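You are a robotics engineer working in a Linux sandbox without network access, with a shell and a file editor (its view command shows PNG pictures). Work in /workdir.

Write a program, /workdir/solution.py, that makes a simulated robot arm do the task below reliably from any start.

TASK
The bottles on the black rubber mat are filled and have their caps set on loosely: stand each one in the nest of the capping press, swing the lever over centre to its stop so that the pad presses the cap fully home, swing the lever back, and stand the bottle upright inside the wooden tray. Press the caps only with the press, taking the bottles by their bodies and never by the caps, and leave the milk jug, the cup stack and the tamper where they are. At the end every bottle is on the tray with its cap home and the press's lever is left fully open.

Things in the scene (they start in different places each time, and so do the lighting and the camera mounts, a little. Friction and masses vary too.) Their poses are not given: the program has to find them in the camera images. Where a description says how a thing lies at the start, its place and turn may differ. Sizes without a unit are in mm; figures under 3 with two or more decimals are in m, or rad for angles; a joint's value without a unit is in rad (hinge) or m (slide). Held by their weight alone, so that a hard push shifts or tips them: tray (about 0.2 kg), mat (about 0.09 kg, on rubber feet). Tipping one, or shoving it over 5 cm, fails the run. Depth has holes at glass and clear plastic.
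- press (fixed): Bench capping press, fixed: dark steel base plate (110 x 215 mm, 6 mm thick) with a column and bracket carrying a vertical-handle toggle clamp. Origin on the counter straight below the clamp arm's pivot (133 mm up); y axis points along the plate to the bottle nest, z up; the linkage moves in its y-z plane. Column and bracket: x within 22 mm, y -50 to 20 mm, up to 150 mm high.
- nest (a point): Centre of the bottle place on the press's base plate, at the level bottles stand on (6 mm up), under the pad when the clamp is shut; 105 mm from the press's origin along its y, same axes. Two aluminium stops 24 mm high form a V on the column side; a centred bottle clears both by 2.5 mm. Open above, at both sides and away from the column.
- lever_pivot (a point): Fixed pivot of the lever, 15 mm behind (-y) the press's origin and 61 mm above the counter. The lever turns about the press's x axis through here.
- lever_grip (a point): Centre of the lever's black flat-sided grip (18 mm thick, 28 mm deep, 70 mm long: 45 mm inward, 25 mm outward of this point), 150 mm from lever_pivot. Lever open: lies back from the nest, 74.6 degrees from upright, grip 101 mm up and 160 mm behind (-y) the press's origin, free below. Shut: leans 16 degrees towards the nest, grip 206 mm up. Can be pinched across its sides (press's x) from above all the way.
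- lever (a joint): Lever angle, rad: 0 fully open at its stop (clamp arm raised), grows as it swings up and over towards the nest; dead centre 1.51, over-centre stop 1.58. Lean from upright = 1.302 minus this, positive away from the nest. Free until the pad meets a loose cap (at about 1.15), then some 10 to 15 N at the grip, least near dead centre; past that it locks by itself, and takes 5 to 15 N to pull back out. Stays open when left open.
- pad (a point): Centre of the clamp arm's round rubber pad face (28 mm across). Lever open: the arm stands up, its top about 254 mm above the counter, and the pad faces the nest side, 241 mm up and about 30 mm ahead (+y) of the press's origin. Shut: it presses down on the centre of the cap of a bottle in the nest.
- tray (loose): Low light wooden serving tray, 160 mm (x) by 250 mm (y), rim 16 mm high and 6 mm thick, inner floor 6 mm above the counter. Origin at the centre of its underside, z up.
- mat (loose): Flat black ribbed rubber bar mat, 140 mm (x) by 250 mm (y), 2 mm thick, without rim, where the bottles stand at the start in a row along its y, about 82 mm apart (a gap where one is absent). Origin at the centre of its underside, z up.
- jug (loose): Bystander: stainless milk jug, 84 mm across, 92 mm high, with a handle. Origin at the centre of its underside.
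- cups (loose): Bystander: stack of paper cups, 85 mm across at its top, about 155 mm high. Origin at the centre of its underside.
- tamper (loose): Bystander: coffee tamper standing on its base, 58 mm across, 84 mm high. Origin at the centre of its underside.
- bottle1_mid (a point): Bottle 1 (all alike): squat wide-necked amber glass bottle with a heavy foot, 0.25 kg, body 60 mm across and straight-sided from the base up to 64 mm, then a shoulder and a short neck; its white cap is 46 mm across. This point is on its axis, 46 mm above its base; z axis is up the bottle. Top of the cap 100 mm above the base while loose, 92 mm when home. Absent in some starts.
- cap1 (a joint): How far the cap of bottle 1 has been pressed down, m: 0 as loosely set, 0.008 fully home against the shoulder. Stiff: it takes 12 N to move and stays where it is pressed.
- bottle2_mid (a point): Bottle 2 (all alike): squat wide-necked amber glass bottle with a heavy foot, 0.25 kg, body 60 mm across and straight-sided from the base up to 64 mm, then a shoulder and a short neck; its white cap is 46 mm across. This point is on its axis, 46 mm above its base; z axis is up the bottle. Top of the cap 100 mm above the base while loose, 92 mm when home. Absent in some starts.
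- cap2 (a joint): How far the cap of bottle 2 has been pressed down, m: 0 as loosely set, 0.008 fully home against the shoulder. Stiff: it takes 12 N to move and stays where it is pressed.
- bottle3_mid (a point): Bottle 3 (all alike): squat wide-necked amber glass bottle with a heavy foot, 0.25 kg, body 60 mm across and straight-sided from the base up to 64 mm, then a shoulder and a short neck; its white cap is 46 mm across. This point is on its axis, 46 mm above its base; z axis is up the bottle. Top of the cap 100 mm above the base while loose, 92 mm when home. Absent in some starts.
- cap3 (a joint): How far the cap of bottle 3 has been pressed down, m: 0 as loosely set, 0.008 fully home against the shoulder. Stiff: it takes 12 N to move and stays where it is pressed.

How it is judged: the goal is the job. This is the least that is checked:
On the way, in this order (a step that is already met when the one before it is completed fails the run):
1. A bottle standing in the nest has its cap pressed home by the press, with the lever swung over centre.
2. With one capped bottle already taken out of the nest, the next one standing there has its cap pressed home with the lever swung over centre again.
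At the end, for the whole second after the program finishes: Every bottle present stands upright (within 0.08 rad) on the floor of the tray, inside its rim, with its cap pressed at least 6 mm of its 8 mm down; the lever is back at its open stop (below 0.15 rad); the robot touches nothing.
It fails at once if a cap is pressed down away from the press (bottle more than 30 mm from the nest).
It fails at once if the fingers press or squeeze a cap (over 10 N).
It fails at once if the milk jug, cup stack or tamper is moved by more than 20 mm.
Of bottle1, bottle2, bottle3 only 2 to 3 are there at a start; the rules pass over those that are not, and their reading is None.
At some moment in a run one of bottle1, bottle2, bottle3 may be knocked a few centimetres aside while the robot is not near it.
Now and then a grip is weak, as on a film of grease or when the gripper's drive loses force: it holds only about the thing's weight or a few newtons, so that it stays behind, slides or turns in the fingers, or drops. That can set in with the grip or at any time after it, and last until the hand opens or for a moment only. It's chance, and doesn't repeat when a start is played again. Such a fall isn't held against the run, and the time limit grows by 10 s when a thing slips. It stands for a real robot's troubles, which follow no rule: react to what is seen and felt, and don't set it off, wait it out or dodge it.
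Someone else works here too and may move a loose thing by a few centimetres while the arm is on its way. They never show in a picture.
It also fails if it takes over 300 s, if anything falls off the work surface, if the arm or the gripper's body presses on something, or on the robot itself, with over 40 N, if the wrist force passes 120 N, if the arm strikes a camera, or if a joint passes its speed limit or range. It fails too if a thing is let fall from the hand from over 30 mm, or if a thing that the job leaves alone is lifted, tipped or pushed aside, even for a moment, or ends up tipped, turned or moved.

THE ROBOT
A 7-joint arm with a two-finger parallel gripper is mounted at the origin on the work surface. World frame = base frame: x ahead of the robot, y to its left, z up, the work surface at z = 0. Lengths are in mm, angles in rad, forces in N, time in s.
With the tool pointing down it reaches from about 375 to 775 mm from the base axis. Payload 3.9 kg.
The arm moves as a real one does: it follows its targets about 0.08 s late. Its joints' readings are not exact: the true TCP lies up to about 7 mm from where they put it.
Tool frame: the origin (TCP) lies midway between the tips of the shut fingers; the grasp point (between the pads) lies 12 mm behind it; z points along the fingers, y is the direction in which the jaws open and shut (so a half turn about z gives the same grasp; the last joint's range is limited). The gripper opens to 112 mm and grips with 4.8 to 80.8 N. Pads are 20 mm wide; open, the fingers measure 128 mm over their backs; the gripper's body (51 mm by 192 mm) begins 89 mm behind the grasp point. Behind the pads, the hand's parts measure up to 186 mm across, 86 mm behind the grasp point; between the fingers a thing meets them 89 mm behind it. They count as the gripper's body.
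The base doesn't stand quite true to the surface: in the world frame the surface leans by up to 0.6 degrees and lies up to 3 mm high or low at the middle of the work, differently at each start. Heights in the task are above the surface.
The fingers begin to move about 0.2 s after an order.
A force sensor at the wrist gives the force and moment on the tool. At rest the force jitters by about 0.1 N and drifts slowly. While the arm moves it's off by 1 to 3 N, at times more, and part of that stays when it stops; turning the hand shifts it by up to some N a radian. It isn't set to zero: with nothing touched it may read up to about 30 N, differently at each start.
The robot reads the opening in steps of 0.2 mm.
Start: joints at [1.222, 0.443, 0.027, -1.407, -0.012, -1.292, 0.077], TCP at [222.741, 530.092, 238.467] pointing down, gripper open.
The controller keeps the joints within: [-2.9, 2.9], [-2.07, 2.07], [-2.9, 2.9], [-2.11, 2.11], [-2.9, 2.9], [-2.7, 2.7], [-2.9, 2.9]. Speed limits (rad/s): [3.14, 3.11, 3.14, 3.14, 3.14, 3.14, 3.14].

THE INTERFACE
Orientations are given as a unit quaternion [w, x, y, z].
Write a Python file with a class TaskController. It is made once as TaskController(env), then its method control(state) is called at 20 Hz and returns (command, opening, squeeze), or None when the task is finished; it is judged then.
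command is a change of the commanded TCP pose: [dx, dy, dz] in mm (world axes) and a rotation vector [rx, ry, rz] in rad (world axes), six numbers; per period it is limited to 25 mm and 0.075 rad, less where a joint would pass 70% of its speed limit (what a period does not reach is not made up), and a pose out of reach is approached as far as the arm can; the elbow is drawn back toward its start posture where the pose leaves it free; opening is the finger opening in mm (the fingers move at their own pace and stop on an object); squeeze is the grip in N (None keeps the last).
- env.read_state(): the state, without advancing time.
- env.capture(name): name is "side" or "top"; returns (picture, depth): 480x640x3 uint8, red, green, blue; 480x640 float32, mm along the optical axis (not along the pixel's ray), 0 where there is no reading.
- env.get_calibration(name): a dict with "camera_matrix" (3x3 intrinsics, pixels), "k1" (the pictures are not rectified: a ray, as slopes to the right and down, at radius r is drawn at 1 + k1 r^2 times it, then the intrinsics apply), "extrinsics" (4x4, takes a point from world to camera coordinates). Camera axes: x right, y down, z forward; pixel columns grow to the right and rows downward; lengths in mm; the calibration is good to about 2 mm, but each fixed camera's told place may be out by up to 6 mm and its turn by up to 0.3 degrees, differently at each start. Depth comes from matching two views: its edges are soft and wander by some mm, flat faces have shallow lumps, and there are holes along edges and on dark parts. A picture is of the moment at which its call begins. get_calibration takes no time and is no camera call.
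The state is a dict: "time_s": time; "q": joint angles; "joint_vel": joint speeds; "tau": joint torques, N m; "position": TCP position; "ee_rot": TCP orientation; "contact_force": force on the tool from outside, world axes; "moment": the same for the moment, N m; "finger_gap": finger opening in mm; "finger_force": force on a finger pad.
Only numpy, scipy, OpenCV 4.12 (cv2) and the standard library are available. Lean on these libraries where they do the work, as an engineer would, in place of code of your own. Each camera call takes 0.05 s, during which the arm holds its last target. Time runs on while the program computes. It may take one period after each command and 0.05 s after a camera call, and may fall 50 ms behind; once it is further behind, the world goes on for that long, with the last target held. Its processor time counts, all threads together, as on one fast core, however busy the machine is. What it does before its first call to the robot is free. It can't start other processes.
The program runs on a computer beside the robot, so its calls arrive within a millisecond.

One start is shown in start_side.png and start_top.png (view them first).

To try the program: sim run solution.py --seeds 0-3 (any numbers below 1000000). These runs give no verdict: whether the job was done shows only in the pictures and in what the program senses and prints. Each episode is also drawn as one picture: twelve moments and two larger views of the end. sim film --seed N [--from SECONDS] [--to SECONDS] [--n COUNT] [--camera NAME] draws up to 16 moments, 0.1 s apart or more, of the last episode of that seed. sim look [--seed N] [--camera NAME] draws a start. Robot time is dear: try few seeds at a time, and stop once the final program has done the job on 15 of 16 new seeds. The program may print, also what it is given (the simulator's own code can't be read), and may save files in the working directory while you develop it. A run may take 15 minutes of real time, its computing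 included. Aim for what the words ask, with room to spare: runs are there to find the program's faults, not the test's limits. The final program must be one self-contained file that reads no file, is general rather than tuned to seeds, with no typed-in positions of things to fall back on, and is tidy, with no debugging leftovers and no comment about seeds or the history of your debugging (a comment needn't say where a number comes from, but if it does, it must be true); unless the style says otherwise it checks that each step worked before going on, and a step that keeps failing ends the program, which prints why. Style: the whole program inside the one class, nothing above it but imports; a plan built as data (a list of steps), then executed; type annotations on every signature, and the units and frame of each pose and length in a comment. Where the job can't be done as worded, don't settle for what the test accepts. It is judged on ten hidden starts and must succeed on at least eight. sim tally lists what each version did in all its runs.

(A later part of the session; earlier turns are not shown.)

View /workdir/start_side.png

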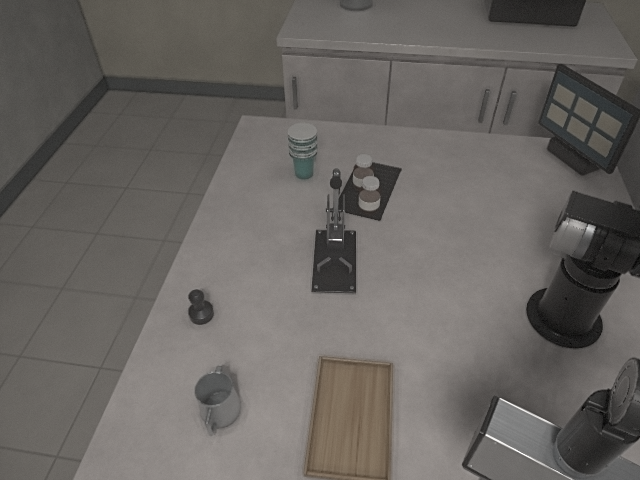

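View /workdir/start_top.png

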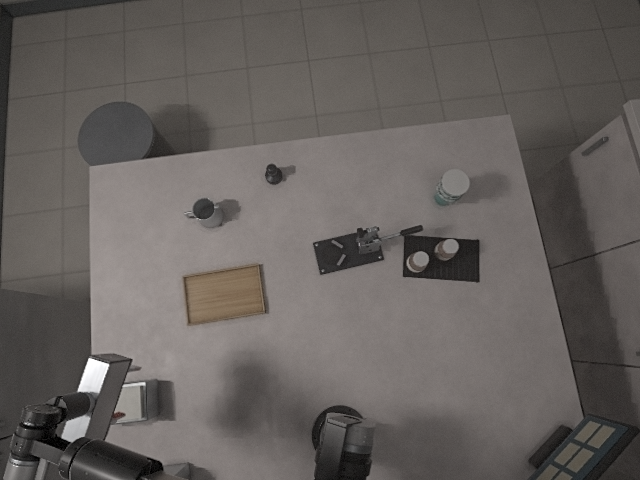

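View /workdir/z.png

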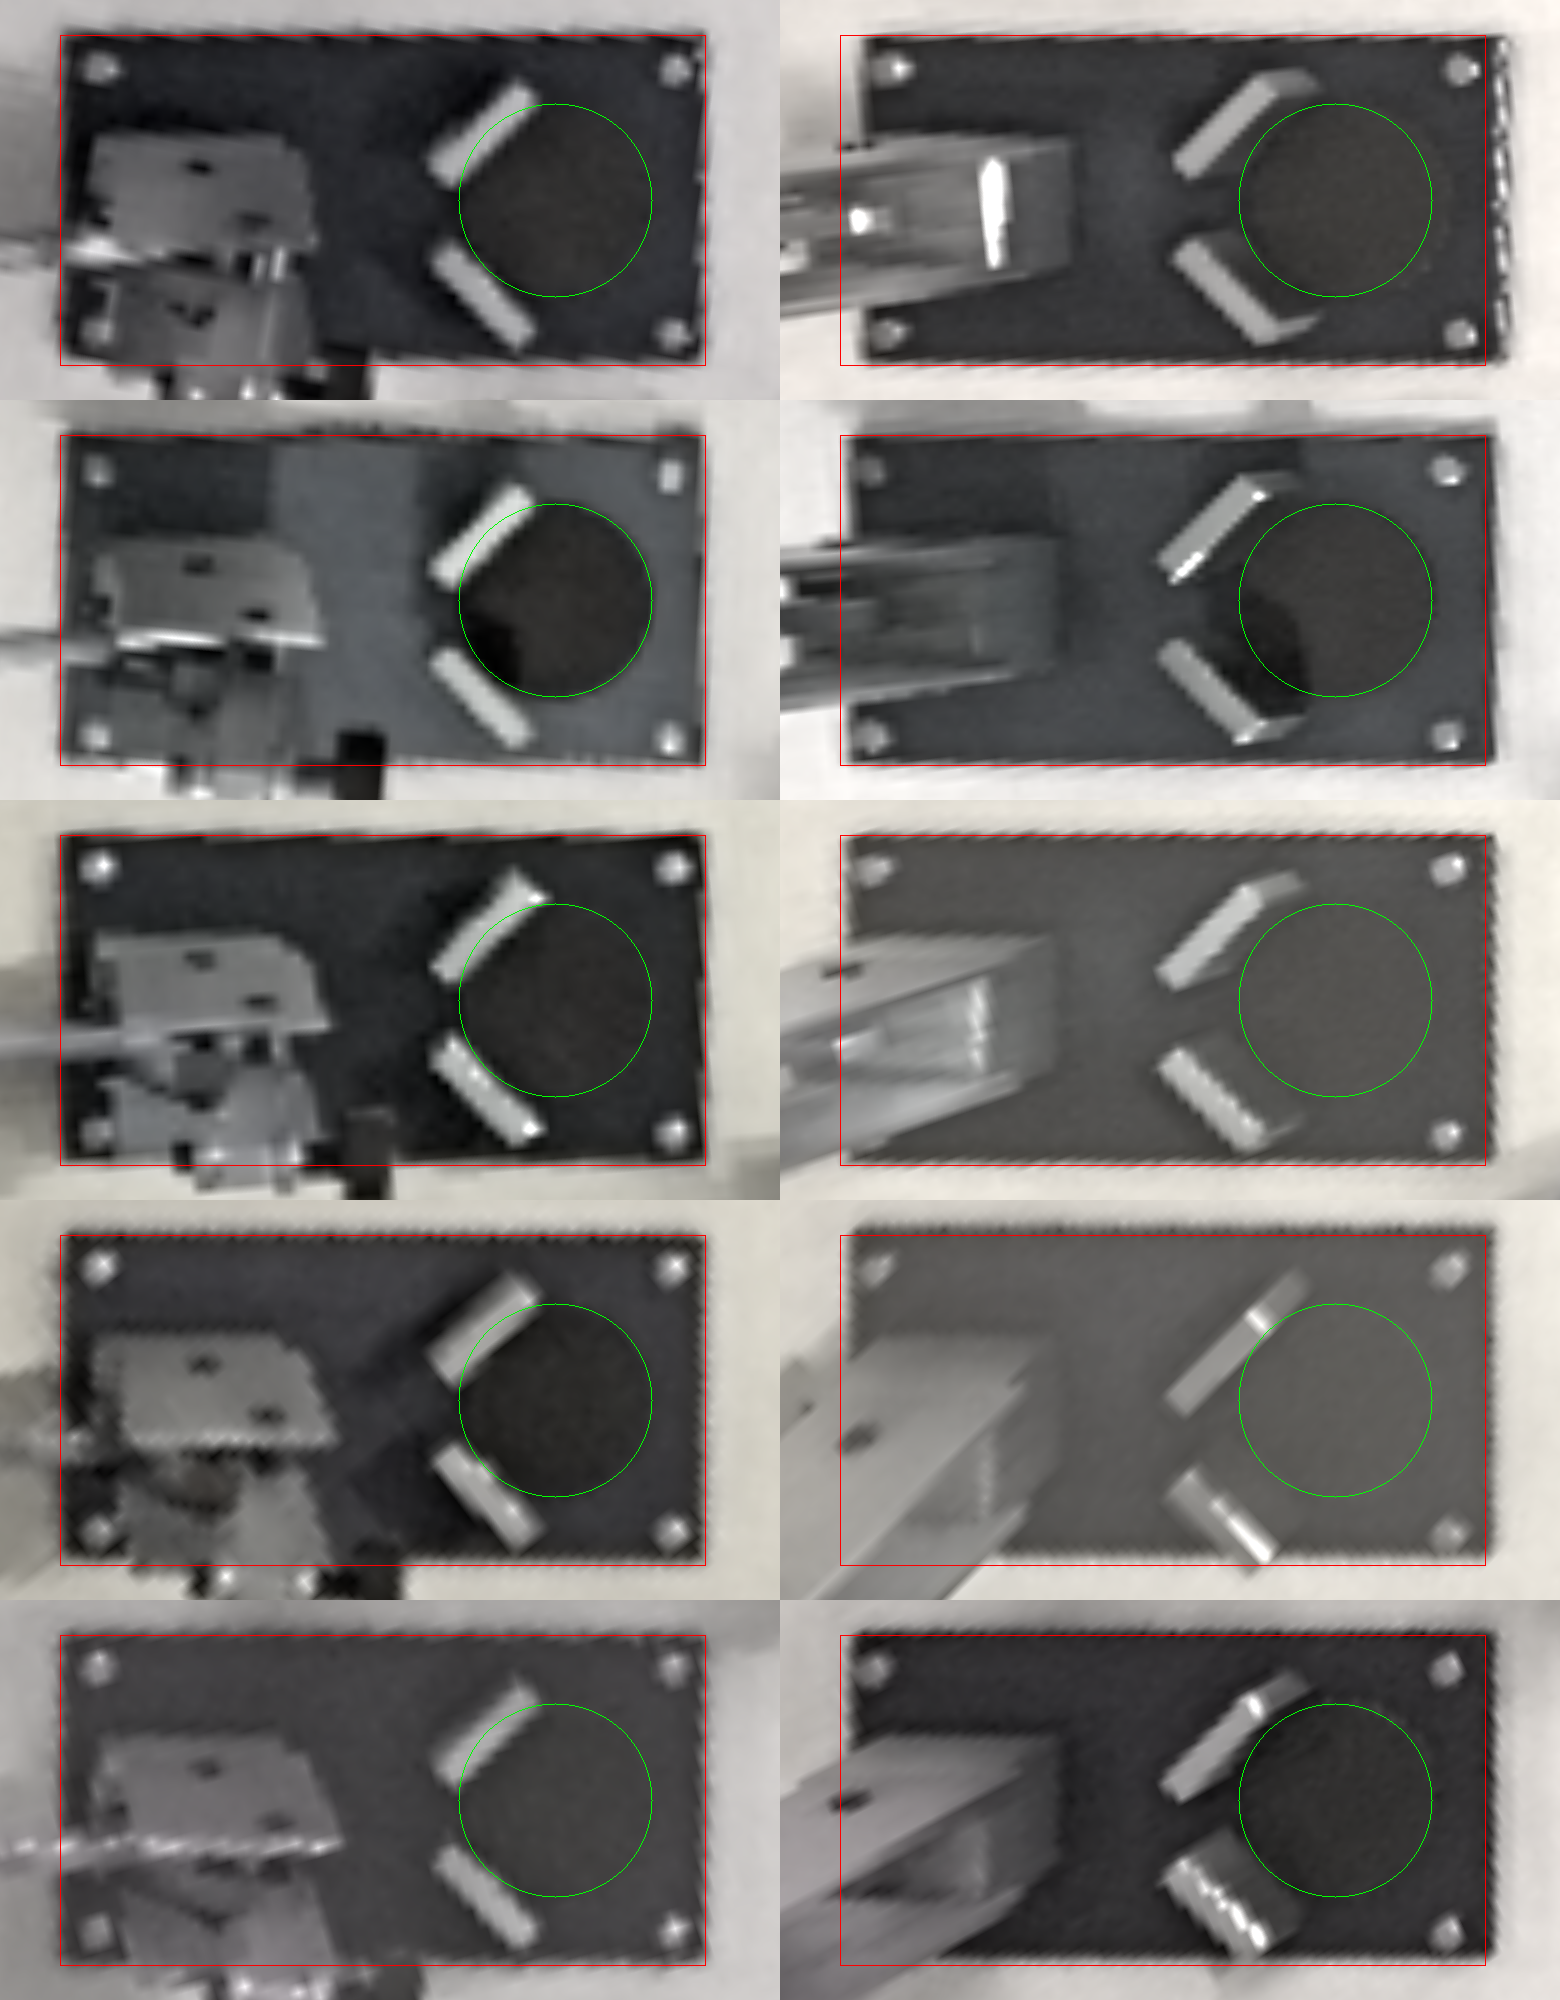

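```bash
cd /workdir; cat > const.py <<'E'
    # Hand: mm, tool frame; heights are those of the fingertips.
    PINCH_BEHIND_TIPS = 12.0
    FINGER_HALF_WIDTH, FINGER_THICKNESS = 10.0, 8.0
    GRASP_HEIGHT = 33.0  # above a bottle's base: pads on its straight side, tips over the stops
    CARRY_HEIGHT = 75.0  # above the counter: low, so that a bottle that slips lands on its foot
    HOVER_HEIGHT = 122.0  # above the counter: just over the caps
    TRAVEL_HEIGHT = 180.0  # above the counter: over all but the press's arm and a raised lever
    BOTTLE_OPEN = 96.0
    BOTTLE_SHUT = 53.0  # wider than a cap, so that fingers that lose the body cannot pinch it
    LEVER_OPEN, LEVER_SHUT = 60.0, 8.0
    BOTTLE_GRIP, LEVER_GRIP = 35.0, 35.0  # N
    REACH = (395.0, 760.0)  # mm from the base axis

    PERIOD = 0.05  # s
    MAX_FAILURES = 4  # of one step
    TIME_LIMIT = 292.0  # s

    def __init__(self, env: Any) -> None:
        self.env = env
        self.state: dict[str, Any] = env.read_state()
        self.cameras = {name: self.mount_camera(name) for name in ("top", "side")}
        self.offset = np.zeros(3)  # world minus counter frame at the nest, mm
        self.slope = np.zeros(2)  # of the counter in the world frame, dz/d(x, y)
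        self.press = np.zeros(3)  # planar pose
        self.tray = np.zeros(3)  # planar pose
        self.press_yaw = 0.0  # hand yaw with the jaws along the press's x, rad
        self.bottles: list[TaskController.Bottle] = []
        self.fixtures = np.zeros((0, 3))  # points on the press and the bystanders, mm
        self.held: TaskController.Bottle | None = None
        self.home = np.array(self.state["position"])  # world frame, mm; hides nothing from view
        self.target = self.home.copy()  # commanded TCP, world frame, mm
        x_axis = self.attitude().apply([1, 0, 0])
        self.yaw = float(np.arctan2(x_axis[1], x_axis[0]))  # commanded, rad
        self.opening, self.squeeze = self.BOTTLE_OPEN, self.BOTTLE_GRIP
        self.routine = self.run()

    def control(self, state: dict[str, Any]) -> Command | None:
        self.state = state
        if state["time_s"] > self.TIME_LIMIT:
            print("Stopped: out of time.")
            return None
        return next(self.routine, None)

    # ------------------------------------------------------------------ the plan

    def run(self) -> Motion:
        preparation = [self.Step("survey", self.survey), self.Step("feel nest", self.feel_nest)]
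        if (yield from self.execute(preparation)) and (yield from self.execute(self.build_plan())):
            print(f"Done: {len(self.bottles)} bottles capped and on the tray, lever open.")

    def build_plan(self) -> list[Step]:
        cycle = [("load", self.load), ("shut lever", self.shut_lever),
                 ("open lever", self.open_lever), ("check cap", self.check_cap),
                 ("unload", self.unload)]
        plan = [self.Step(name, action, bottle)
                for bottle in self.bottles for name, action in cycle]
        return plan + [self.Step("inspect", self.inspect)]

    def execute(self, plan: list[Step]) -> Motion:
        """Work through the plan, going back where a check fails; returns whether it ended well."""
        index = 0
        while index < len(plan):
            step = plan[index]
            try:
                yield from step.action(step.bottle) if step.bottle else step.action()
                index += 1
            except self.StepFailed as failure:
                step.failures += 1
                label = f"{step.name} ({step.bottle.name})" if step.bottle else step.name
                print(f"{self.state['time_s']:.1f} s, {label}: {failure}")
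                yield from self.let_go()
                if step.failures >= self.MAX_FAILURES:
                    print(f"Stopped: {label} failed {step.failures} times; last: {failure}.")
                    return False
                index = next(i for i, other in enumerate(plan) if other.bottle is step.bottle
                             and other.name == (failure.resume or step.name))
        return True

    # ------------------------------------------------------------------ steps

    def survey(self) -> Motion:
        """Bring both cameras into the counter frame and find everything, the arm out of view."""
        yield from self.wait(0.1)
        self.cameras = {name: self.mount_camera(name) for name in self.cameras}
        self.slope = np.mean([self.level_camera(name) for name in self.cameras], 0)
        top, side = views = self.views(4)
        rough = self.find_press_roughly(views)
        self.press = self.fit_press(top, rough)
        shifts = [self.nest() - self.from_frame(self.fit_press(side, rough), self.NEST)]
        for cap in self.find_caps([top]):
            match = self.measure_cap(side, cap[:2])
            if match is not None:
                shifts.append((cap - match)[:2])
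        side.camera.centre[:2] += np.median(shifts, 0)

        views = self.views(4)
        self.tray = self.find_tray(views)
        caps = sorted(self.find_caps(views), key=lambda cap: np.linalg.norm(cap[:2] - self.nest()))
        if len(caps) not in (2, 3):
            raise self.StepFailed(f"{len(caps)} bottles are in view, not two or three")
        self.bottles = [self.Bottle(f"bottle {number}", cap[:2], cap[2])
                        for number, cap in enumerate(caps, 1)]
        self.fixtures = self.map_fixtures(views)
        azimuth = np.arctan2(self.press[1], self.press[0])
        self.press_yaw = azimuth + (self.press[2] - azimuth + 0.75 * np.pi) % np.pi - np.pi / 4

    def feel_nest(self) -> Motion:
        """Tie the arm to the cameras: touch the plate and both stops with the shut fingers."""
        start = self.from_frame(self.press, np.add(self.NEST, [0, 8]))
        self.opening, self.squeeze = 0.0, self.BOTTLE_GRIP
        yield from self.travel(start, self.press_yaw)
        yield from self.move([*start, self.PLATE_TOP + 20])
        touched = yield from self.touch([0, 0, -1], 40.0)
        if touched is None:
            raise self.StepFailed("the press's plate was not felt")
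        self.offset[2] += touched[2] - self.PLATE_TOP
        start = np.r_[self.nest(), self.PLATE_TOP + 14]
        yield from self.move([*self.tcp()[:2], start[2]])
        corner = (self.FINGER_HALF_WIDTH + self.FINGER_THICKNESS) / np.sqrt(2)
        for side in (1, -1):
            towards = self.turned([side, -1], self.press[2]) / np.sqrt(2)
            yield from self.move(start)
            touched = yield from self.touch([*towards, 0], 40.0)
            if touched is None:
                raise self.StepFailed("a stop of the nest was not felt")
            error = (touched - start)[:2] @ towards + corner - self.STOP_DISTANCE
            self.offset[:2] += error * towards
        yield from self.move(start)
        if np.linalg.norm(self.offset) > 28:
            self.offset[:] = 0
            raise self.StepFailed("the nest was felt too far from where it is seen")

    def load(self, bottle: Bottle) -> Motion:
        """Stand the bottle in the nest, centred by feeling for the stops with it."""
        if self.find_lever(self.views()) > 0.08:
            yield from self.open_lever(bottle)
        yield from self.pick(bottle)
        away = np.r_[self.turned([0, 1], self.press[2]), 0]
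        yield from self.carry(self.route(self.nest() + 35 * away[:2]), self.press_yaw)
        yield from self.carry(np.array([self.nest() + 11 * away[:2]]), self.press_yaw)
        yield from self.lower(self.PLATE_TOP)
        yield from self.move(self.tcp() + [0, 0, 2.5])
        touched = yield from self.touch(-away, 21.0)
        self.check_hold()
        if touched is None:
            yield from self.move(self.tcp() + 10 * away)
        else:
            play = (self.STOP_DISTANCE - self.BODY_RADIUS) * np.sqrt(2)
            yield from self.move(touched + play * away)
        yield from self.touch([0, 0, -1], 5.0)
        yield from self.release()
        yield from self.sight(bottle)
        self.check_in_nest(bottle)

    def shut_lever(self, bottle: Bottle) -> Motion:
        """Swing the lever over centre to its stop, and see that it stays there when let go."""
        angle, rest = yield from self.grip_lever()
        last_look = self.PAD_MEETS_CAP - 0.45
        if angle < last_look:
            yield from self.swing(last_look, rest)
            self.look()
            try:
                self.check_in_nest(bottle)
            except self.StepFailed:
                yield from self.swing(0.0, rest, stop_force=6.0)
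                raise
        felt = yield from self.swing(self.SHUT, rest, stop_force=22.0)
        yield from self.set_fingers(self.LEVER_OPEN)
        angle = self.find_lever(self.views())
        if not felt or angle < self.DEAD_CENTRE:
            raise self.StepFailed(f"the lever is at {angle:.2f} rad, not felt at its shut stop")

    def open_lever(self, _: Bottle | None = None) -> Motion:
        """Swing the lever back to its open stop."""
        _, rest = yield from self.grip_lever()
        yield from self.swing(0.0, rest, stop_force=6.0)
        yield from self.set_fingers(self.LEVER_OPEN)
        yield from self.rise()
        angle = self.find_lever(self.views())
        if angle > 0.08:
            raise self.StepFailed(f"the lever is still {angle:.2f} rad from its open stop")

    def check_cap(self, bottle: Bottle) -> Motion:
        """See from the height of the cap that it is home."""
        yield from self.sight(bottle, frames=5)
        if bottle.top - self.floor_under(bottle.xy) > self.CAP_HOME + 3.5:
            raise self.StepFailed(f"the cap still stands {bottle.top:.1f} mm high", "load")

    def unload(self, bottle: Bottle) -> Motion:
        """Stand the bottle on a free part of the tray, which is looked at again on the way."""
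        self.tray = self.find_tray(self.look())
        yield from self.pick(bottle)
        if np.linalg.norm(bottle.xy - self.nest()) < 15:
            exit_ = self.from_frame(self.press, np.add(self.NEST, [0, 25]))
            yield from self.carry(np.array([exit_]), self.yaw)
        for stop_short in (110.0, 0.0, 0.0, 0.0):  # mm
            spot = self.free_spot(bottle)
            if np.linalg.norm(spot - self.tcp()[:2]) < 4:
                break
            path = self.route(spot)
            path = path[np.linalg.norm(path - spot, axis=1) >= stop_short]
            if len(path):
                yield from self.carry(path, self.grasp_yaw(bottle, spot))
                self.tray = self.find_tray(self.look())
        if not self.on_tray(self.tcp()[:2], 5.0):
            raise self.StepFailed("the tray is not under the bottle")
        yield from self.lower(self.TRAY_FLOOR)
        yield from self.release()
        yield from self.sight(bottle)
        if not self.is_served(bottle):
            raise self.StepFailed("the bottle does not stand on the floor of the tray")

    def inspect(self) -> Motion:
        """Look the finished job over with the arm out of the way, and put right what has moved."""
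        yield from self.travel(self.home[:2], self.yaw)
        views = self.look(5)
        self.tray = self.find_tray(views)
        if self.find_lever(views) > 0.08:
            yield from self.open_lever()
            raise self.StepFailed("the lever was not open")
        for bottle in self.bottles:
            if not (bottle.seen and self.is_served(bottle)):
                yield from self.unload(bottle)
                raise self.StepFailed(f"{bottle.name} had to be stood on the tray again")

    # ------------------------------------------------------------------ checks

    def check_hold(self) -> None:
        if abs(self.state["finger_gap"] - 2 * self.BODY_RADIUS) > 3.5:
            raise self.StepFailed(f"the bottle slipped (gap {self.state['finger_gap']:.1f} mm)")

    def check_in_nest(self, bottle: Bottle) -> None:
        if not bottle.seen:
            raise self.StepFailed("the bottle is not seen in the nest", "load")
        off = np.linalg.norm(bottle.xy - self.nest())
        if off > 7 or bottle.top > self.PLATE_TOP + self.CAP_LOOSE + 5:
            raise self.StepFailed(f"the bottle is not seated in the nest ({off:.0f} mm off)", "load")

    def on_tray(self, xy: Array, margin: float) -> Array:
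        """Whether bottles standing at `xy` would clear the tray's rim by `margin` (mm)."""
        room = np.array(self.TRAY_SIZE) / 2 - self.RIM_THICKNESS - self.BODY_RADIUS - margin
        return (np.abs(self.into_frame(self.tray, xy)) < room).all(-1)

    def is_served(self, bottle: Bottle) -> bool:
        level = abs(bottle.top - self.TRAY_FLOOR - self.CAP_HOME) < 4
        return level and bool(self.on_tray(bottle.xy, -3.0))

    # ------------------------------------------------------------------ handling bottles

    def pick(self, bottle: Bottle) -> Motion:
        """Take the bottle by its body, from where it is last seen, and lift it for carrying."""
        for _ in range(3):
            xy = bottle.xy
            yield from self.travel(xy, self.grasp_yaw(bottle, xy), self.BOTTLE_OPEN)
            yield from self.move([*xy, self.HOVER_HEIGHT])
            yield from self.sight(bottle)
            if np.linalg.norm(bottle.xy - xy) < 8:
                break
        else:
            raise self.StepFailed("the bottle does not keep still")
        yaw = self.grasp_yaw(bottle, bottle.xy)
        if np.linalg.norm(bottle.xy - self.tcp()[:2]) > 12:
            yield from self.travel(bottle.xy, yaw)
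        yield from self.move([*bottle.xy, self.HOVER_HEIGHT], yaw)
        height = self.floor_under(bottle.xy) + self.GRASP_HEIGHT
        yield from self.descend([*bottle.xy, height])
        yield from self.set_fingers(self.BOTTLE_SHUT, self.BOTTLE_GRIP)
        self.held = bottle
        self.check_hold()
        yield from self.move([*bottle.xy, self.CARRY_HEIGHT], speed=90.0, watch=self.check_hold)

    def carry(self, path: Array, yaw: float) -> Motion:
        """Carry the held bottle along a planar path (mm), ending at hand yaw `yaw` (rad)."""
        path = np.c_[path, np.full(len(path), self.CARRY_HEIGHT)]
        yield from self.move(path, yaw, speed=150.0, watch=self.check_hold)

    def lower(self, floor: float) -> Motion:
        """Lower the held bottle until it stands on a floor `floor` mm above the counter."""
        # It may have slid down in the fingers, so it can land early.
        distance = self.tcp()[2] - floor - self.GRASP_HEIGHT
        landed = yield from self.touch([0, 0, -1], distance + 5, speed=20.0, watch=self.check_hold)
        if landed is not None:
            yield from self.move(landed)

    def release(self) -> Motion:
        """Open the hand round a standing bottle and draw it clear of the cap."""
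        self.held.xy, self.held = self.tcp()[:2], None
        yield from self.set_fingers(self.BOTTLE_OPEN - 10)
        yield from self.move([*self.tcp()[:2], self.HOVER_HEIGHT + 15])

    def let_go(self) -> Motion:
        """After a failed check: stand down a bottle that is still in the hand, open, and rise."""
        if self.held:
            yield from self.wait(0.1)
            if self.state["finger_gap"] > self.BOTTLE_SHUT + 1:
                yield from self.touch([0, 0, -1], self.tcp()[2] - self.GRASP_HEIGHT, speed=20.0)
            self.held.xy, self.held = self.tcp()[:2], None
        yield from self.set_fingers(self.BOTTLE_OPEN)
        yield from self.rise()

    # ------------------------------------------------------------------ working the lever

    def lever_tcp(self, angle: float, radius: float = LEVER_LENGTH, x: float = 0.0) -> Array:
        """TCP (mm) pinching the lever at `angle` rad, `radius` mm out, `x` mm along press x."""
        lean = self.UPRIGHT - angle
        xy = self.from_frame(self.press, [x, self.PIVOT[0] - radius * np.sin(lean)])
        return np.r_[xy, self.PIVOT[1] + radius * np.cos(lean) - self.PINCH_BEHIND_TIPS]

    def hand_on_lever(self) -> tuple[float, float, float]:
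        """The inverse of `lever_tcp` for the present TCP: angle rad, radius mm, x mm."""
        tcp = self.tcp()
        x, y = self.into_frame(self.press, tcp[:2])
        back, up = self.PIVOT[0] - y, tcp[2] + self.PINCH_BEHIND_TIPS - self.PIVOT[1]
        return self.UPRIGHT - np.arctan2(back, up), np.hypot(back, up), x

    def grip_lever(self) -> Motion:
        """Pinch the grip wherever it stands; returns its angle (rad) and the resting force (N)."""
        angle = float(np.clip(self.find_lever(self.views()), 0.0, self.SHUT))
        angle = 0.0 if angle < 0.05 else angle
        tcp = self.lever_tcp(angle)
        if np.linalg.norm(tcp - self.tcp()) > 15:
            height = max(self.TRAVEL_HEIGHT, tcp[2] + 60) if angle < 0.3 else 275.0
            yield from self.travel(tcp[:2], self.press_yaw, self.LEVER_OPEN, height)
            yield from self.descend(tcp)
        rest = yield from self.resting_force()
        yield from self.set_fingers(self.LEVER_SHUT, self.LEVER_GRIP)
        self.check_pinch()
        return angle, rest

    def check_pinch(self) -> None:
        if abs(self.state["finger_gap"] - self.GRIP_THICKNESS) > 4:
            raise self.StepFailed(f"the lever slipped (gap {self.state['finger_gap']:.1f} mm)")

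    def swing(self, goal: float, rest: Array, stop_force: float | None = None) -> Motion:
        """Take the pinched lever to `goal` rad, yielding to forces across its arc.

        With `stop_force` (N) it goes on a little until a stop pushes back that hard; returns
        whether one did. `rest` is the force reading (N, world axes) with nothing touched.
        """
        angle, radius, x = self.hand_on_lever()
        way = np.sign(goal - angle)
        end = goal + (0.09 * way if stop_force else 0.0)
        rate = 0.0  # rad/s
        while way * (end - angle) > 0:
            self.check_pinch()
            here = self.lever_tcp(angle)
            along = (self.lever_tcp(angle + 0.01 * way) - here) / (0.01 * self.LEVER_LENGTH)
            outward = self.lever_tcp(angle, self.LEVER_LENGTH + 1) - here
            sideways = self.lever_tcp(angle, x=1.0) - here
            force = self.state["contact_force"] - rest
            resistance, left = -force @ along, way * (goal - angle)
            if stop_force and left < 0.06 and resistance > stop_force:
                yield from self.move(self.tcp() - 0.5 * along, trim=False)
                return True
            if resistance > 38:
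                raise self.StepFailed(f"the lever is jammed at {angle:.2f} rad")
            across = np.array([force @ outward, force @ sideways])
            give = 0.03 * (across - np.clip(across, -3, 3))  # mm; forces under 3 N are noise
            radius, x = radius + give[0], x + give[1]
            cruise = 0.3 if angle > self.PAD_MEETS_CAP - 0.1 else 0.7
            rate = min(rate + 0.07, cruise, max(0.05, 3 * (left - (0.03 if stop_force else 0))))
            angle += way * rate * self.PERIOD
            yield self.command(self.lever_tcp(angle, radius, x))
        yield from self.wait(0.15)
        return False

    # ------------------------------------------------------------------ keeping track

    def nest(self) -> Array:
        """Centre of the nest, xy mm."""
        return self.from_frame(self.press, self.NEST)

    def floor_under(self, xy: Array) -> float:
        """Height above the counter (mm) of what a bottle at `xy` stands on, the thin mat aside."""
        on_plate = np.abs(self.into_frame(self.press, xy) - self.PLATE_CENTRE)
        if (on_plate < np.array(self.PLATE_SIZE) / 2).all():
            return self.PLATE_TOP
        return self.TRAY_FLOOR if self.on_tray(xy, -self.BODY_RADIUS) else 0.0

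    def views(self, frames: int = 2) -> list[View]:
        return [self.capture(name, frames) for name in self.cameras]

    def look(self, frames: int = 2) -> list[View]:
        """Take pictures and update the standing bottles that show in them."""
        views = self.views(frames)
        caps = self.find_caps(views)
        standing = [bottle for bottle in self.bottles if bottle is not self.held]
        if self.held:
            caps = [cap for cap in caps if np.linalg.norm(cap[:2] - self.tcp()[:2]) > 40]
        for bottle in standing:
            bottle.seen = False
        if caps and standing:
            gate = 110.0  # mm; the furthest a bottle is taken to have moved between looks
            moved = spatial.distance.cdist([b.xy for b in standing], np.array(caps)[:, :2])
            for i, j in zip(*optimize.linear_sum_assignment(np.minimum(moved, gate) ** 2)):
                if moved[i, j] < gate:
                    standing[i].xy, standing[i].top, standing[i].seen = caps[j][:2], caps[j][2], True
        return views

    def sight(self, bottle: Bottle, frames: int = 2) -> Motion:
        """Find the bottle afresh, moving the arm out of the way if it does not show."""
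        self.look(frames)
        if not bottle.seen:
            yield from self.rise()
            self.look(frames)
        if not bottle.seen:
            yield from self.travel(self.home[:2], self.yaw)
            self.look(frames)
        if not bottle.seen:
            raise self.StepFailed("the bottle is not seen standing anywhere")

    def map_fixtures(self, views: list[View]) -> Array:
        """Points (mm) on whatever stands on the counter, other than the bottles and the hand."""
        points = self.raised_points(views)
        keep = (points[:, 2] > 36) & (points[:, 2] < 270)
        keep &= np.linalg.norm(points[:, :2] - self.home[:2], axis=1) > 200
        for bottle in self.bottles:
            keep &= np.linalg.norm(points[:, :2] - bottle.xy, axis=1) > self.BODY_RADIUS + 18
        cells, counts = np.unique(np.round(points[keep] / 8), axis=0, return_counts=True)
        return 8.0 * cells[counts >= 3]  # lone points are stray readings along edges

    # ------------------------------------------------------------------ finding room

    def clearance(self, xy: Array, above: float, without: Bottle | None = None) -> Array:
        """Planar distance (mm) from points `xy` to things reaching `above` mm over the counter."""
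        distance = spatial.cKDTree(self.fixtures[self.fixtures[:, 2] > above, :2]).query(xy)[0]
        for bottle in self.bottles:
            if bottle is not without and bottle.top > above:
                to_side = np.linalg.norm(xy - bottle.xy, axis=-1) - self.BODY_RADIUS
                distance = np.minimum(distance, to_side)
        return np.minimum(distance, 500.0)

    def grasp_yaw(self, bottle: Bottle, xy: Array) -> float:
        """Hand yaw (rad) with room for the open fingers and the hand round a bottle at `xy`."""
        if np.linalg.norm(xy - self.nest()) < 20:
            return self.press_yaw
        fingers = [[0, side * self.BOTTLE_OPEN / 2] for side in (-1, 1)]  # mm, tool frame
        body = [[0, y] for y in range(-75, 76, 25)]

        def cost(yaw: float) -> float:
            finger_room = self.clearance(xy + self.turned(fingers, yaw), 0, bottle).min() - 13
            body_room = self.clearance(xy + self.turned(body, yaw), 115).min() - 33
            shortfall = max(0, 20 - finger_room) + max(0, 20 - body_room)
            return shortfall + 4 * abs(yaw - self.press_yaw)

        return min(np.arctan2(xy[1], xy[0]) + np.radians(np.arange(-90, 141, 10)), key=cost)

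    def free_spot(self, bottle: Bottle) -> Array:
        """Where on the tray to stand the bottle (xy mm): in a zigzag, from the far end."""
        far_end = -np.sign(self.into_frame(self.tray, self.nest())[1])
        outer_side = -np.sign(self.into_frame(self.tray, np.zeros(2))[0])
        slots = np.array([[0, 68], [0, 0], [0, -68]]) * far_end
        slots = slots + np.array([[-18, 0], [22, 0], [-18, 0]]) * outer_side
        slots = self.from_frame(self.tray, slots)
        if np.linalg.norm(slots, axis=1).min() < self.REACH[0]:
            slots += self.turned([[40, 0], [-40, 0], [40, 0]], self.tray[2]) * outer_side
        served = sum(self.on_tray(b.xy, -self.BODY_RADIUS) for b in self.bottles if b is not bottle)
        spots = self.from_frame(self.tray, np.mgrid[-30:31:2, -76:77:2].reshape(2, -1).T)
        crowding = np.maximum(0, self.BODY_RADIUS + 14 - self.clearance(spots, 0, bottle))
        too_near = np.maximum(0, self.REACH[0] - 10 - np.linalg.norm(spots, axis=1))
        cost = np.linalg.norm(spots - slots[served], axis=1) + 30 * (crowding + too_near)
        if crowding[cost.argmin()] > 10:
            raise self.StepFailed("there is no room on the tray")
        return spots[cost.argmin()]

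    def route(self, goal: Array, height: float = CARRY_HEIGHT) -> Array:
        """A planar path (mm) from the TCP to `goal` that keeps clear, the tips `height` mm up."""
        cell = 10.0  # mm
        grid = self.grid(cell)
        if self.held:
            cramp = np.maximum(70 - self.clearance(grid, 0, self.held),
                               120 - self.clearance(grid, height + 85))
        else:
            cramp = 100 - self.clearance(grid, height - 15)
        radius = np.linalg.norm(grid, axis=-1)
        cramp = np.max([cramp, self.REACH[0] + 25 - radius, radius - self.REACH[1]], 0)
        cost = (1 + (np.maximum(cramp, 0) / 8) ** 3).ravel()
        cells = grid.reshape(-1, 2)
        tree = spatial.cKDTree(cells)
        a, b = tree.query_pairs(2.3 * cell, output_type="ndarray").T
        lengths = np.linalg.norm(cells[a] - cells[b], axis=1) * (cost[a] + cost[b])
        graph = sparse.csr_matrix((lengths, (a, b)), shape=(len(cells),) * 2)
        start = self.tcp()[:2]
        node, last = tree.query([start, goal])[1]
        onward = sparse.csgraph.dijkstra(graph, False, last, return_predecessors=True)[1]
        path = [start]
        while node != last and (node := onward[node]) != last:
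            path.append(cells[node])
        path = np.array(path + [goal])
        for _ in range(3):  # round the corners
            path[1:-1] = (path[:-2] + 2 * path[1:-1] + path[2:]) / 4
        return path

    # ------------------------------------------------------------------ moving the arm

    def to_world(self, point: Any) -> Array:
        return point + self.offset + [0, 0, self.slope @ (point[:2] - self.nest())]

    def to_counter(self, point: Array) -> Array:
        point = point - self.offset
        return point - [0, 0, self.slope @ (point[:2] - self.nest())]

    def tcp(self) -> Array:
        """The measured TCP in the counter frame, mm."""
        return self.to_counter(self.state["position"])

    def attitude(self) -> Rotation:
        """The measured orientation of the tool in the world frame."""
        return Rotation.from_quat(np.roll(self.state["ee_rot"], -1))

    def command(self, point: Array | None = None, yaw: float | None = None) -> Command:
        """One period's command to TCP `point` (mm) and `yaw` (rad); None leaves either as it is."""
        change = np.zeros(6)
        if point is not None:
            change[:3] = self.to_world(point) - self.target
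        if yaw is not None:
            change[5] = yaw - self.yaw
        self.target = self.target + change[:3]
        self.yaw += change[5]
        return change, self.opening, self.squeeze

    def wait(self, seconds: float) -> Motion:
        for _ in range(round(seconds / self.PERIOD)):
            yield self.command()

    def resting_force(self) -> Motion:
        """The force reading with the arm at rest: N, world axes."""
        readings = []
        for _ in range(3):
            yield self.command()
            readings.append(self.state["contact_force"])
        return np.mean(readings, 0)

    def set_fingers(self, opening: float, squeeze: float | None = None) -> Motion:
        """Order an opening (mm) and a grip (N), and wait for the fingers to come to rest."""
        self.opening, self.squeeze = opening, squeeze or self.squeeze
        gaps = []
        while len(gaps) < 8 or (np.ptp(gaps[-4:]) > 0.5 and len(gaps) < 60):
            yield self.command()
            gaps.append(self.state["finger_gap"])

    def move(self, path: Any, yaw: float | None = None, speed: float = 330.0,
             watch: Callable[[], None] | None = None, trim: bool = True) -> Motion:
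        """Move smoothly through one or more points (mm) at up to `speed` mm/s, and settle.

        `watch` is called every period. With `trim`, what the arm did not reach is made up.
        """
        path = np.vstack([self.to_counter(self.target), path])
        run = np.r_[0, np.cumsum(np.linalg.norm(np.diff(path, axis=0), axis=1))]
        first_yaw, turn = self.yaw, 0.0 if yaw is None else yaw - self.yaw
        cruise = max(run[-1] / speed, abs(turn) / 1.1)  # s
        ramp = min(0.4, np.sqrt(run[-1] / 700 + abs(turn) / 3))  # s
        steps, ramp_steps = (max(1, int(np.ceil(t / self.PERIOD))) for t in (max(cruise, ramp), ramp))
        pace = np.convolve(np.ones(steps), np.ones(ramp_steps))
        for share in np.cumsum(pace) / pace.sum():
            if watch:
                watch()
            point = np.array([np.interp(share * run[-1], run, axis) for axis in path.T])
            yield self.command(point, first_yaw + share * turn)
        yield from self.wait(0.2)
        if trim:
            yield from self.trim_pose()

    def trim_pose(self) -> Motion:
        """Make up what the controller dropped of the commanded pose."""
        wanted = Rotation.from_euler("xz", [np.pi, self.yaw])
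        for _ in range(6):
            shift = self.target - self.state["position"]
            turn = (wanted * self.attitude().inv()).as_rotvec()
            if np.linalg.norm(shift) < 1.5 and np.linalg.norm(turn) < 0.01:
                return
            yield self.command()
            if np.abs(self.state["joint_vel"]).max() < 0.01:
                yield np.r_[shift.clip(-8, 8), turn.clip(-0.04, 0.04)], self.opening, self.squeeze
                yield from self.wait(0.25)

    def rise(self, height: float = TRAVEL_HEIGHT) -> Motion:
        """Go straight up until the tips are `height` mm above the counter and over the lever."""
        x, y, z = self.to_counter(self.target)
        if self.on_press(np.array([x, y])) and self.hand_on_lever()[0] > 0.3:
            height = max(height, min(z + 70, 275.0))
        if z < height - 1:
            yield from self.move([x, y, height])

    def travel(self, xy: Array, yaw: float, opening: float | None = None,
               height: float = TRAVEL_HEIGHT) -> Motion:
        """Bring the empty hand over `xy` (mm) at `yaw` (rad), the tips `height` mm up or more."""
        if np.linalg.norm(xy - self.tcp()[:2]) > 5 or abs(yaw - self.yaw) > 0.1:
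            yield from self.rise(height)
            self.opening = opening or self.opening
            path = self.route(xy, height)
            start = self.tcp()[2]
            end = start if self.on_press(self.tcp()[:2]) and start > height else height
            yield from self.move(np.c_[path, np.linspace(start, end, len(path))], yaw)
        if opening and abs(self.state["finger_gap"] - opening) > 2:
            yield from self.set_fingers(opening)

    def descend(self, point: Any) -> Motion:
        """Lower the open fingers round something, to `point` (mm), unless they run into it."""
        rest = yield from self.resting_force()

        def watch() -> None:
            if (self.state["contact_force"] - rest)[2] > 7:
                raise self.StepFailed("the fingers ran into something")

        yield from self.move(point, speed=110.0, watch=watch)

    def touch(self, direction: Any, distance: float, speed: float = 10.0,
              watch: Callable[[], None] | None = None) -> Motion:
        """Creep up to `distance` mm along a unit vector; returns the TCP at contact, or None."""
        direction = np.asarray(direction, float)
        rest = yield from self.resting_force()
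        start = self.to_counter(self.target)
        for step in range(1, int(distance / (speed * self.PERIOD)) + 4):
            yield self.command(start + min(step * speed * self.PERIOD, distance) * direction)
            if watch:
                watch()
            if (rest - self.state["contact_force"]) @ direction > 5:
                touched = self.tcp()
                yield self.command(touched)
                return touched
        return None

E
cat > dbg.py <<'E'


import pickle as _pk, os as _os
_B=TaskController
class TaskController(_B):
    def __init__(s,env):
        s.L=[]; s.tag=''
        super().__init__(env)
        np.set_printoptions(precision=1,suppress=True,linewidth=200)
    def control(s,st):
        r=super().control(st)
        g=s.routine; names=[]
        while g is not None and getattr(g,'gi_frame',None) is not None:
            names.append(g.gi_code.co_name); g=g.gi_yieldfrom
        s.L.append((st['time_s'],'/'.join(names[2:]),s.tcp(),s.to_counter(s.target),st['contact_force'],st['finger_gap'],st['finger_force'],st['q'],s.hand_on_lever(),st['moment']))
        if r is None:
            n=len(_os.listdir('/workdir/logs')); _pk.dump((s.L,s.press),open(f'/workdir/logs/{n}.pkl','wb'))
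            print('log',n,'offset',s.offset,'press',s.press*[1,1,57.3],'maxq',np.abs([l[7] for l in s.L]).max(0)*100)
            print('final',[(s.into_frame(s.tray,b.xy),round(b.top,1)) for b in s.bottles])
            print(' '.join(s.ev))
        return r
    ev=[]
    def find_lever(s,v):
        a=super().find_lever(v); s.ev.append(f'L{a:.2f}'); return a
    def check_in_nest(s,b):
        s.ev.append(f"N{s.into_frame(s.press,b.xy)-s.NEST}{b.top:.0f}"); return super().check_in_nest(b)
    def check_cap(s,b):
        try: yield from super().check_cap(b)
        finally: s.ev.append(f'CAP{b.top:.1f}\n')
    def find_tray(s,v):
        t=super().find_tray(v); d=t-s.tray
        if np.linalg.norm(d[:2])>5: s.ev.append(f"T@{s.state['time_s']:.0f}{d*[1,1,57.3]}")
        return t
    def look(s,frames=2):
        old=[b.xy for b in s.bottles]; v=super().look(frames)
        for o,b in zip(old,s.bottles):
            if np.linalg.norm(o-b.xy)>5: s.ev.append(f"MOVED{b.name[-1]}@{s.state['time_s']:.0f}{b.xy-o}")
        return v
E
cat > mk.sh <<'E'
cat head.py const.py vision.py | grep -v '^#CONST' | sed -e :a -e '/^\n*$/{$d;N;ba' -e '}' > solution.py; cat solution.py dbg.py > dev.py
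E
cat > show.py <<'E'
import pickle,sys,numpy as np
np.set_printoptions(precision=1,suppress=True,linewidth=220,sign=' ',floatmode='fixed')
L,press=pickle.load(open(f'logs/{sys.argv[1]}.pkl','rb'))
c,s=np.cos(press[2]),np.sin(press[2]);R=np.array([[c,s,0],[-s,c,0],[0,0,1]]);O=np.r_[press[:2],0];f0=L[0][4]
if len(sys.argv)==2:
    p=None
    for l in L:
        k='/'.join(l[1].split('/')[:2])
        if k!=p: print('%.1f %s'%(l[0],k),end='; '); p=k
else:
    a,b=map(float,sys.argv[2:4]); st=int(sys.argv[4]) if len(sys.argv)>4 else 1
    for l in [l for l in L if a<=l[0]<=b][::st]: print('%.2f'%l[0],l[1][-28:],R@(l[2]-O),'e',R@(l[3]-l[2]),'F',R@(l[4]-f0),'g%.1f f%.1f a%.3f r%.1f'%(l[5],l[6],l[8][0],l[8][1]))
E
mkdir -p logs; sh mk.sh; time sim run dev.py --seeds 2; python3 show.py 0; ls pics
```

```text
seed 2: ran (238.98 s, 1.73 s of it while the program computed)
  peaks (forces smoothed over 0.04 s; joint_speed as a share of its limit): {'wrist_N': 54.06, 'joint_speed': 0.33}; upsets: ['bottle3 knocked at 58.8 s', 'tray was moved 19 mm at 77.8 s']
  printed:
    70.8 s, unload (bottle 1): the bottle slipped (gap 53.1 mm)
    97.1 s, load (bottle 2): the bottle slipped (gap 56.4 mm)
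    Done: 3 bottles capped and on the tray, lever open.
    log 0 offset [-3.8  3.2  4.2] press [610.5  66.8   5.4] maxq [122.2  78.7  28.9 198.9  12.  157.5 246.3]
    final [(array([-14.7,  67.5]), np.float64(100.1)), (array([22. , -2.3]), np.float64(98.2)), (array([-18.5, -70.3]), np.float64(98.6))]
    T@0[440.7 399.   -3.4] L0.01 MOVED1@38[-0.1 -6.7] N[0.9 3.3]105 L0.01 N[0.8 3.7]106 L1.58 L1.58 L0.04 MOVED1@62[-21.9  27. ] CAP98.6
     T@79[15.2 -6.6  1. ] L0.02 L0.02 MOVED2@101[ -0.5 -19.5] MOVED2@122[-0.7 -6.8] N[-1.  -0.7]105 L0.00 N[-1.2  0.3]107 L1.57 L1.57 L0.03 CAP98.7
     MOVED1@157[0.5 5.3] L0.01 MOVED1@171[-0.7 -5.9] MOVED3@189[-0.6 -7.8] N[-0.8  3.4]106 L0.01 N[-0.9  3.7]106 L1.57 L1.57 L0.03 CAP99.1
     L0.01
seed 2 drawn, picture: /workdir/pics/film_13_2.png
1 run
0.1 survey/wait; 0.2 feel_nest/travel; 3.9 feel_nest/move; 5.0 feel_nest/touch; 6.9 feel_nest/move; 9.7 feel_nest/touch; 11.4 feel_nest/move; 12.7 feel_nest/touch; 15.1 feel_nest/move; 16.7 load/pick; 25.1 load/carry; 29.9 load/lower; 32.5 load/move; 33.7 load/touch; 34.6 load/move; 35.5 load/touch; 36.4 load/release; 38.4 shut_lever/grip_lever; 45.6 shut_lever/swing; 53.1 shut_lever/set_fingers; 53.9 open_lever/grip_lever; 55.2 open_lever/swing; 60.7 open_lever/set_fingers; 61.5 open_lever/rise; 62.5 unload/pick; 70.8 let_go/wait; 70.9 let_go/set_fingers; 71.7 let_go/rise; 72.8 unload/pick; 77.2 unload/carry; 82.0 unload/lower; 84.6 unload/release; 86.6 load/pick; 97.1 let_go/wait; 97.2 let_go/set_fingers; 98.0 let_go/rise; 99.5 load/pick; 107.5 load/carry; 113.2 load/lower; 115.6 load/move; 116.6 load/touch; 118.4 load/move; 119.3 load/touch; 120.1 load/release; 121.8 shut_lever/grip_lever; 128.9 shut_lever/swing; 136.8 shut_lever/set_fingers; 137.6 open_lever/grip_lever; 138.9 open_lever/swing; 144.4 open_lever/set_fingers; 145.2 open_lever/rise; 146.5 unload/pick; 154.7 unload/carry; 158.7 unload/lower; 161.2 unload/release; 164.1 load/pick; 175.4 load/carry; 181.0 load/lower; 183.2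 load/move; 183.9 load/touch; 185.0 load/move; 185.9 load/touch; 186.8 load/release; 189.3 shut_lever/grip_lever; 195.3 shut_lever/swing; 203.3 shut_lever/set_fingers; 204.2 open_lever/grip_lever; 205.4 open_lever/swing; 211.0 open_lever/set_fingers; 211.8 open_lever/rise; 212.8 unload/pick; 223.7 unload/carry; 228.0 unload/lower; 230.4 unload/release; 232.4 inspect/travel; 236.9 ; film_13_2.png

real	4m39.948s
user	0m0.036s
sys	0m0.000s
```

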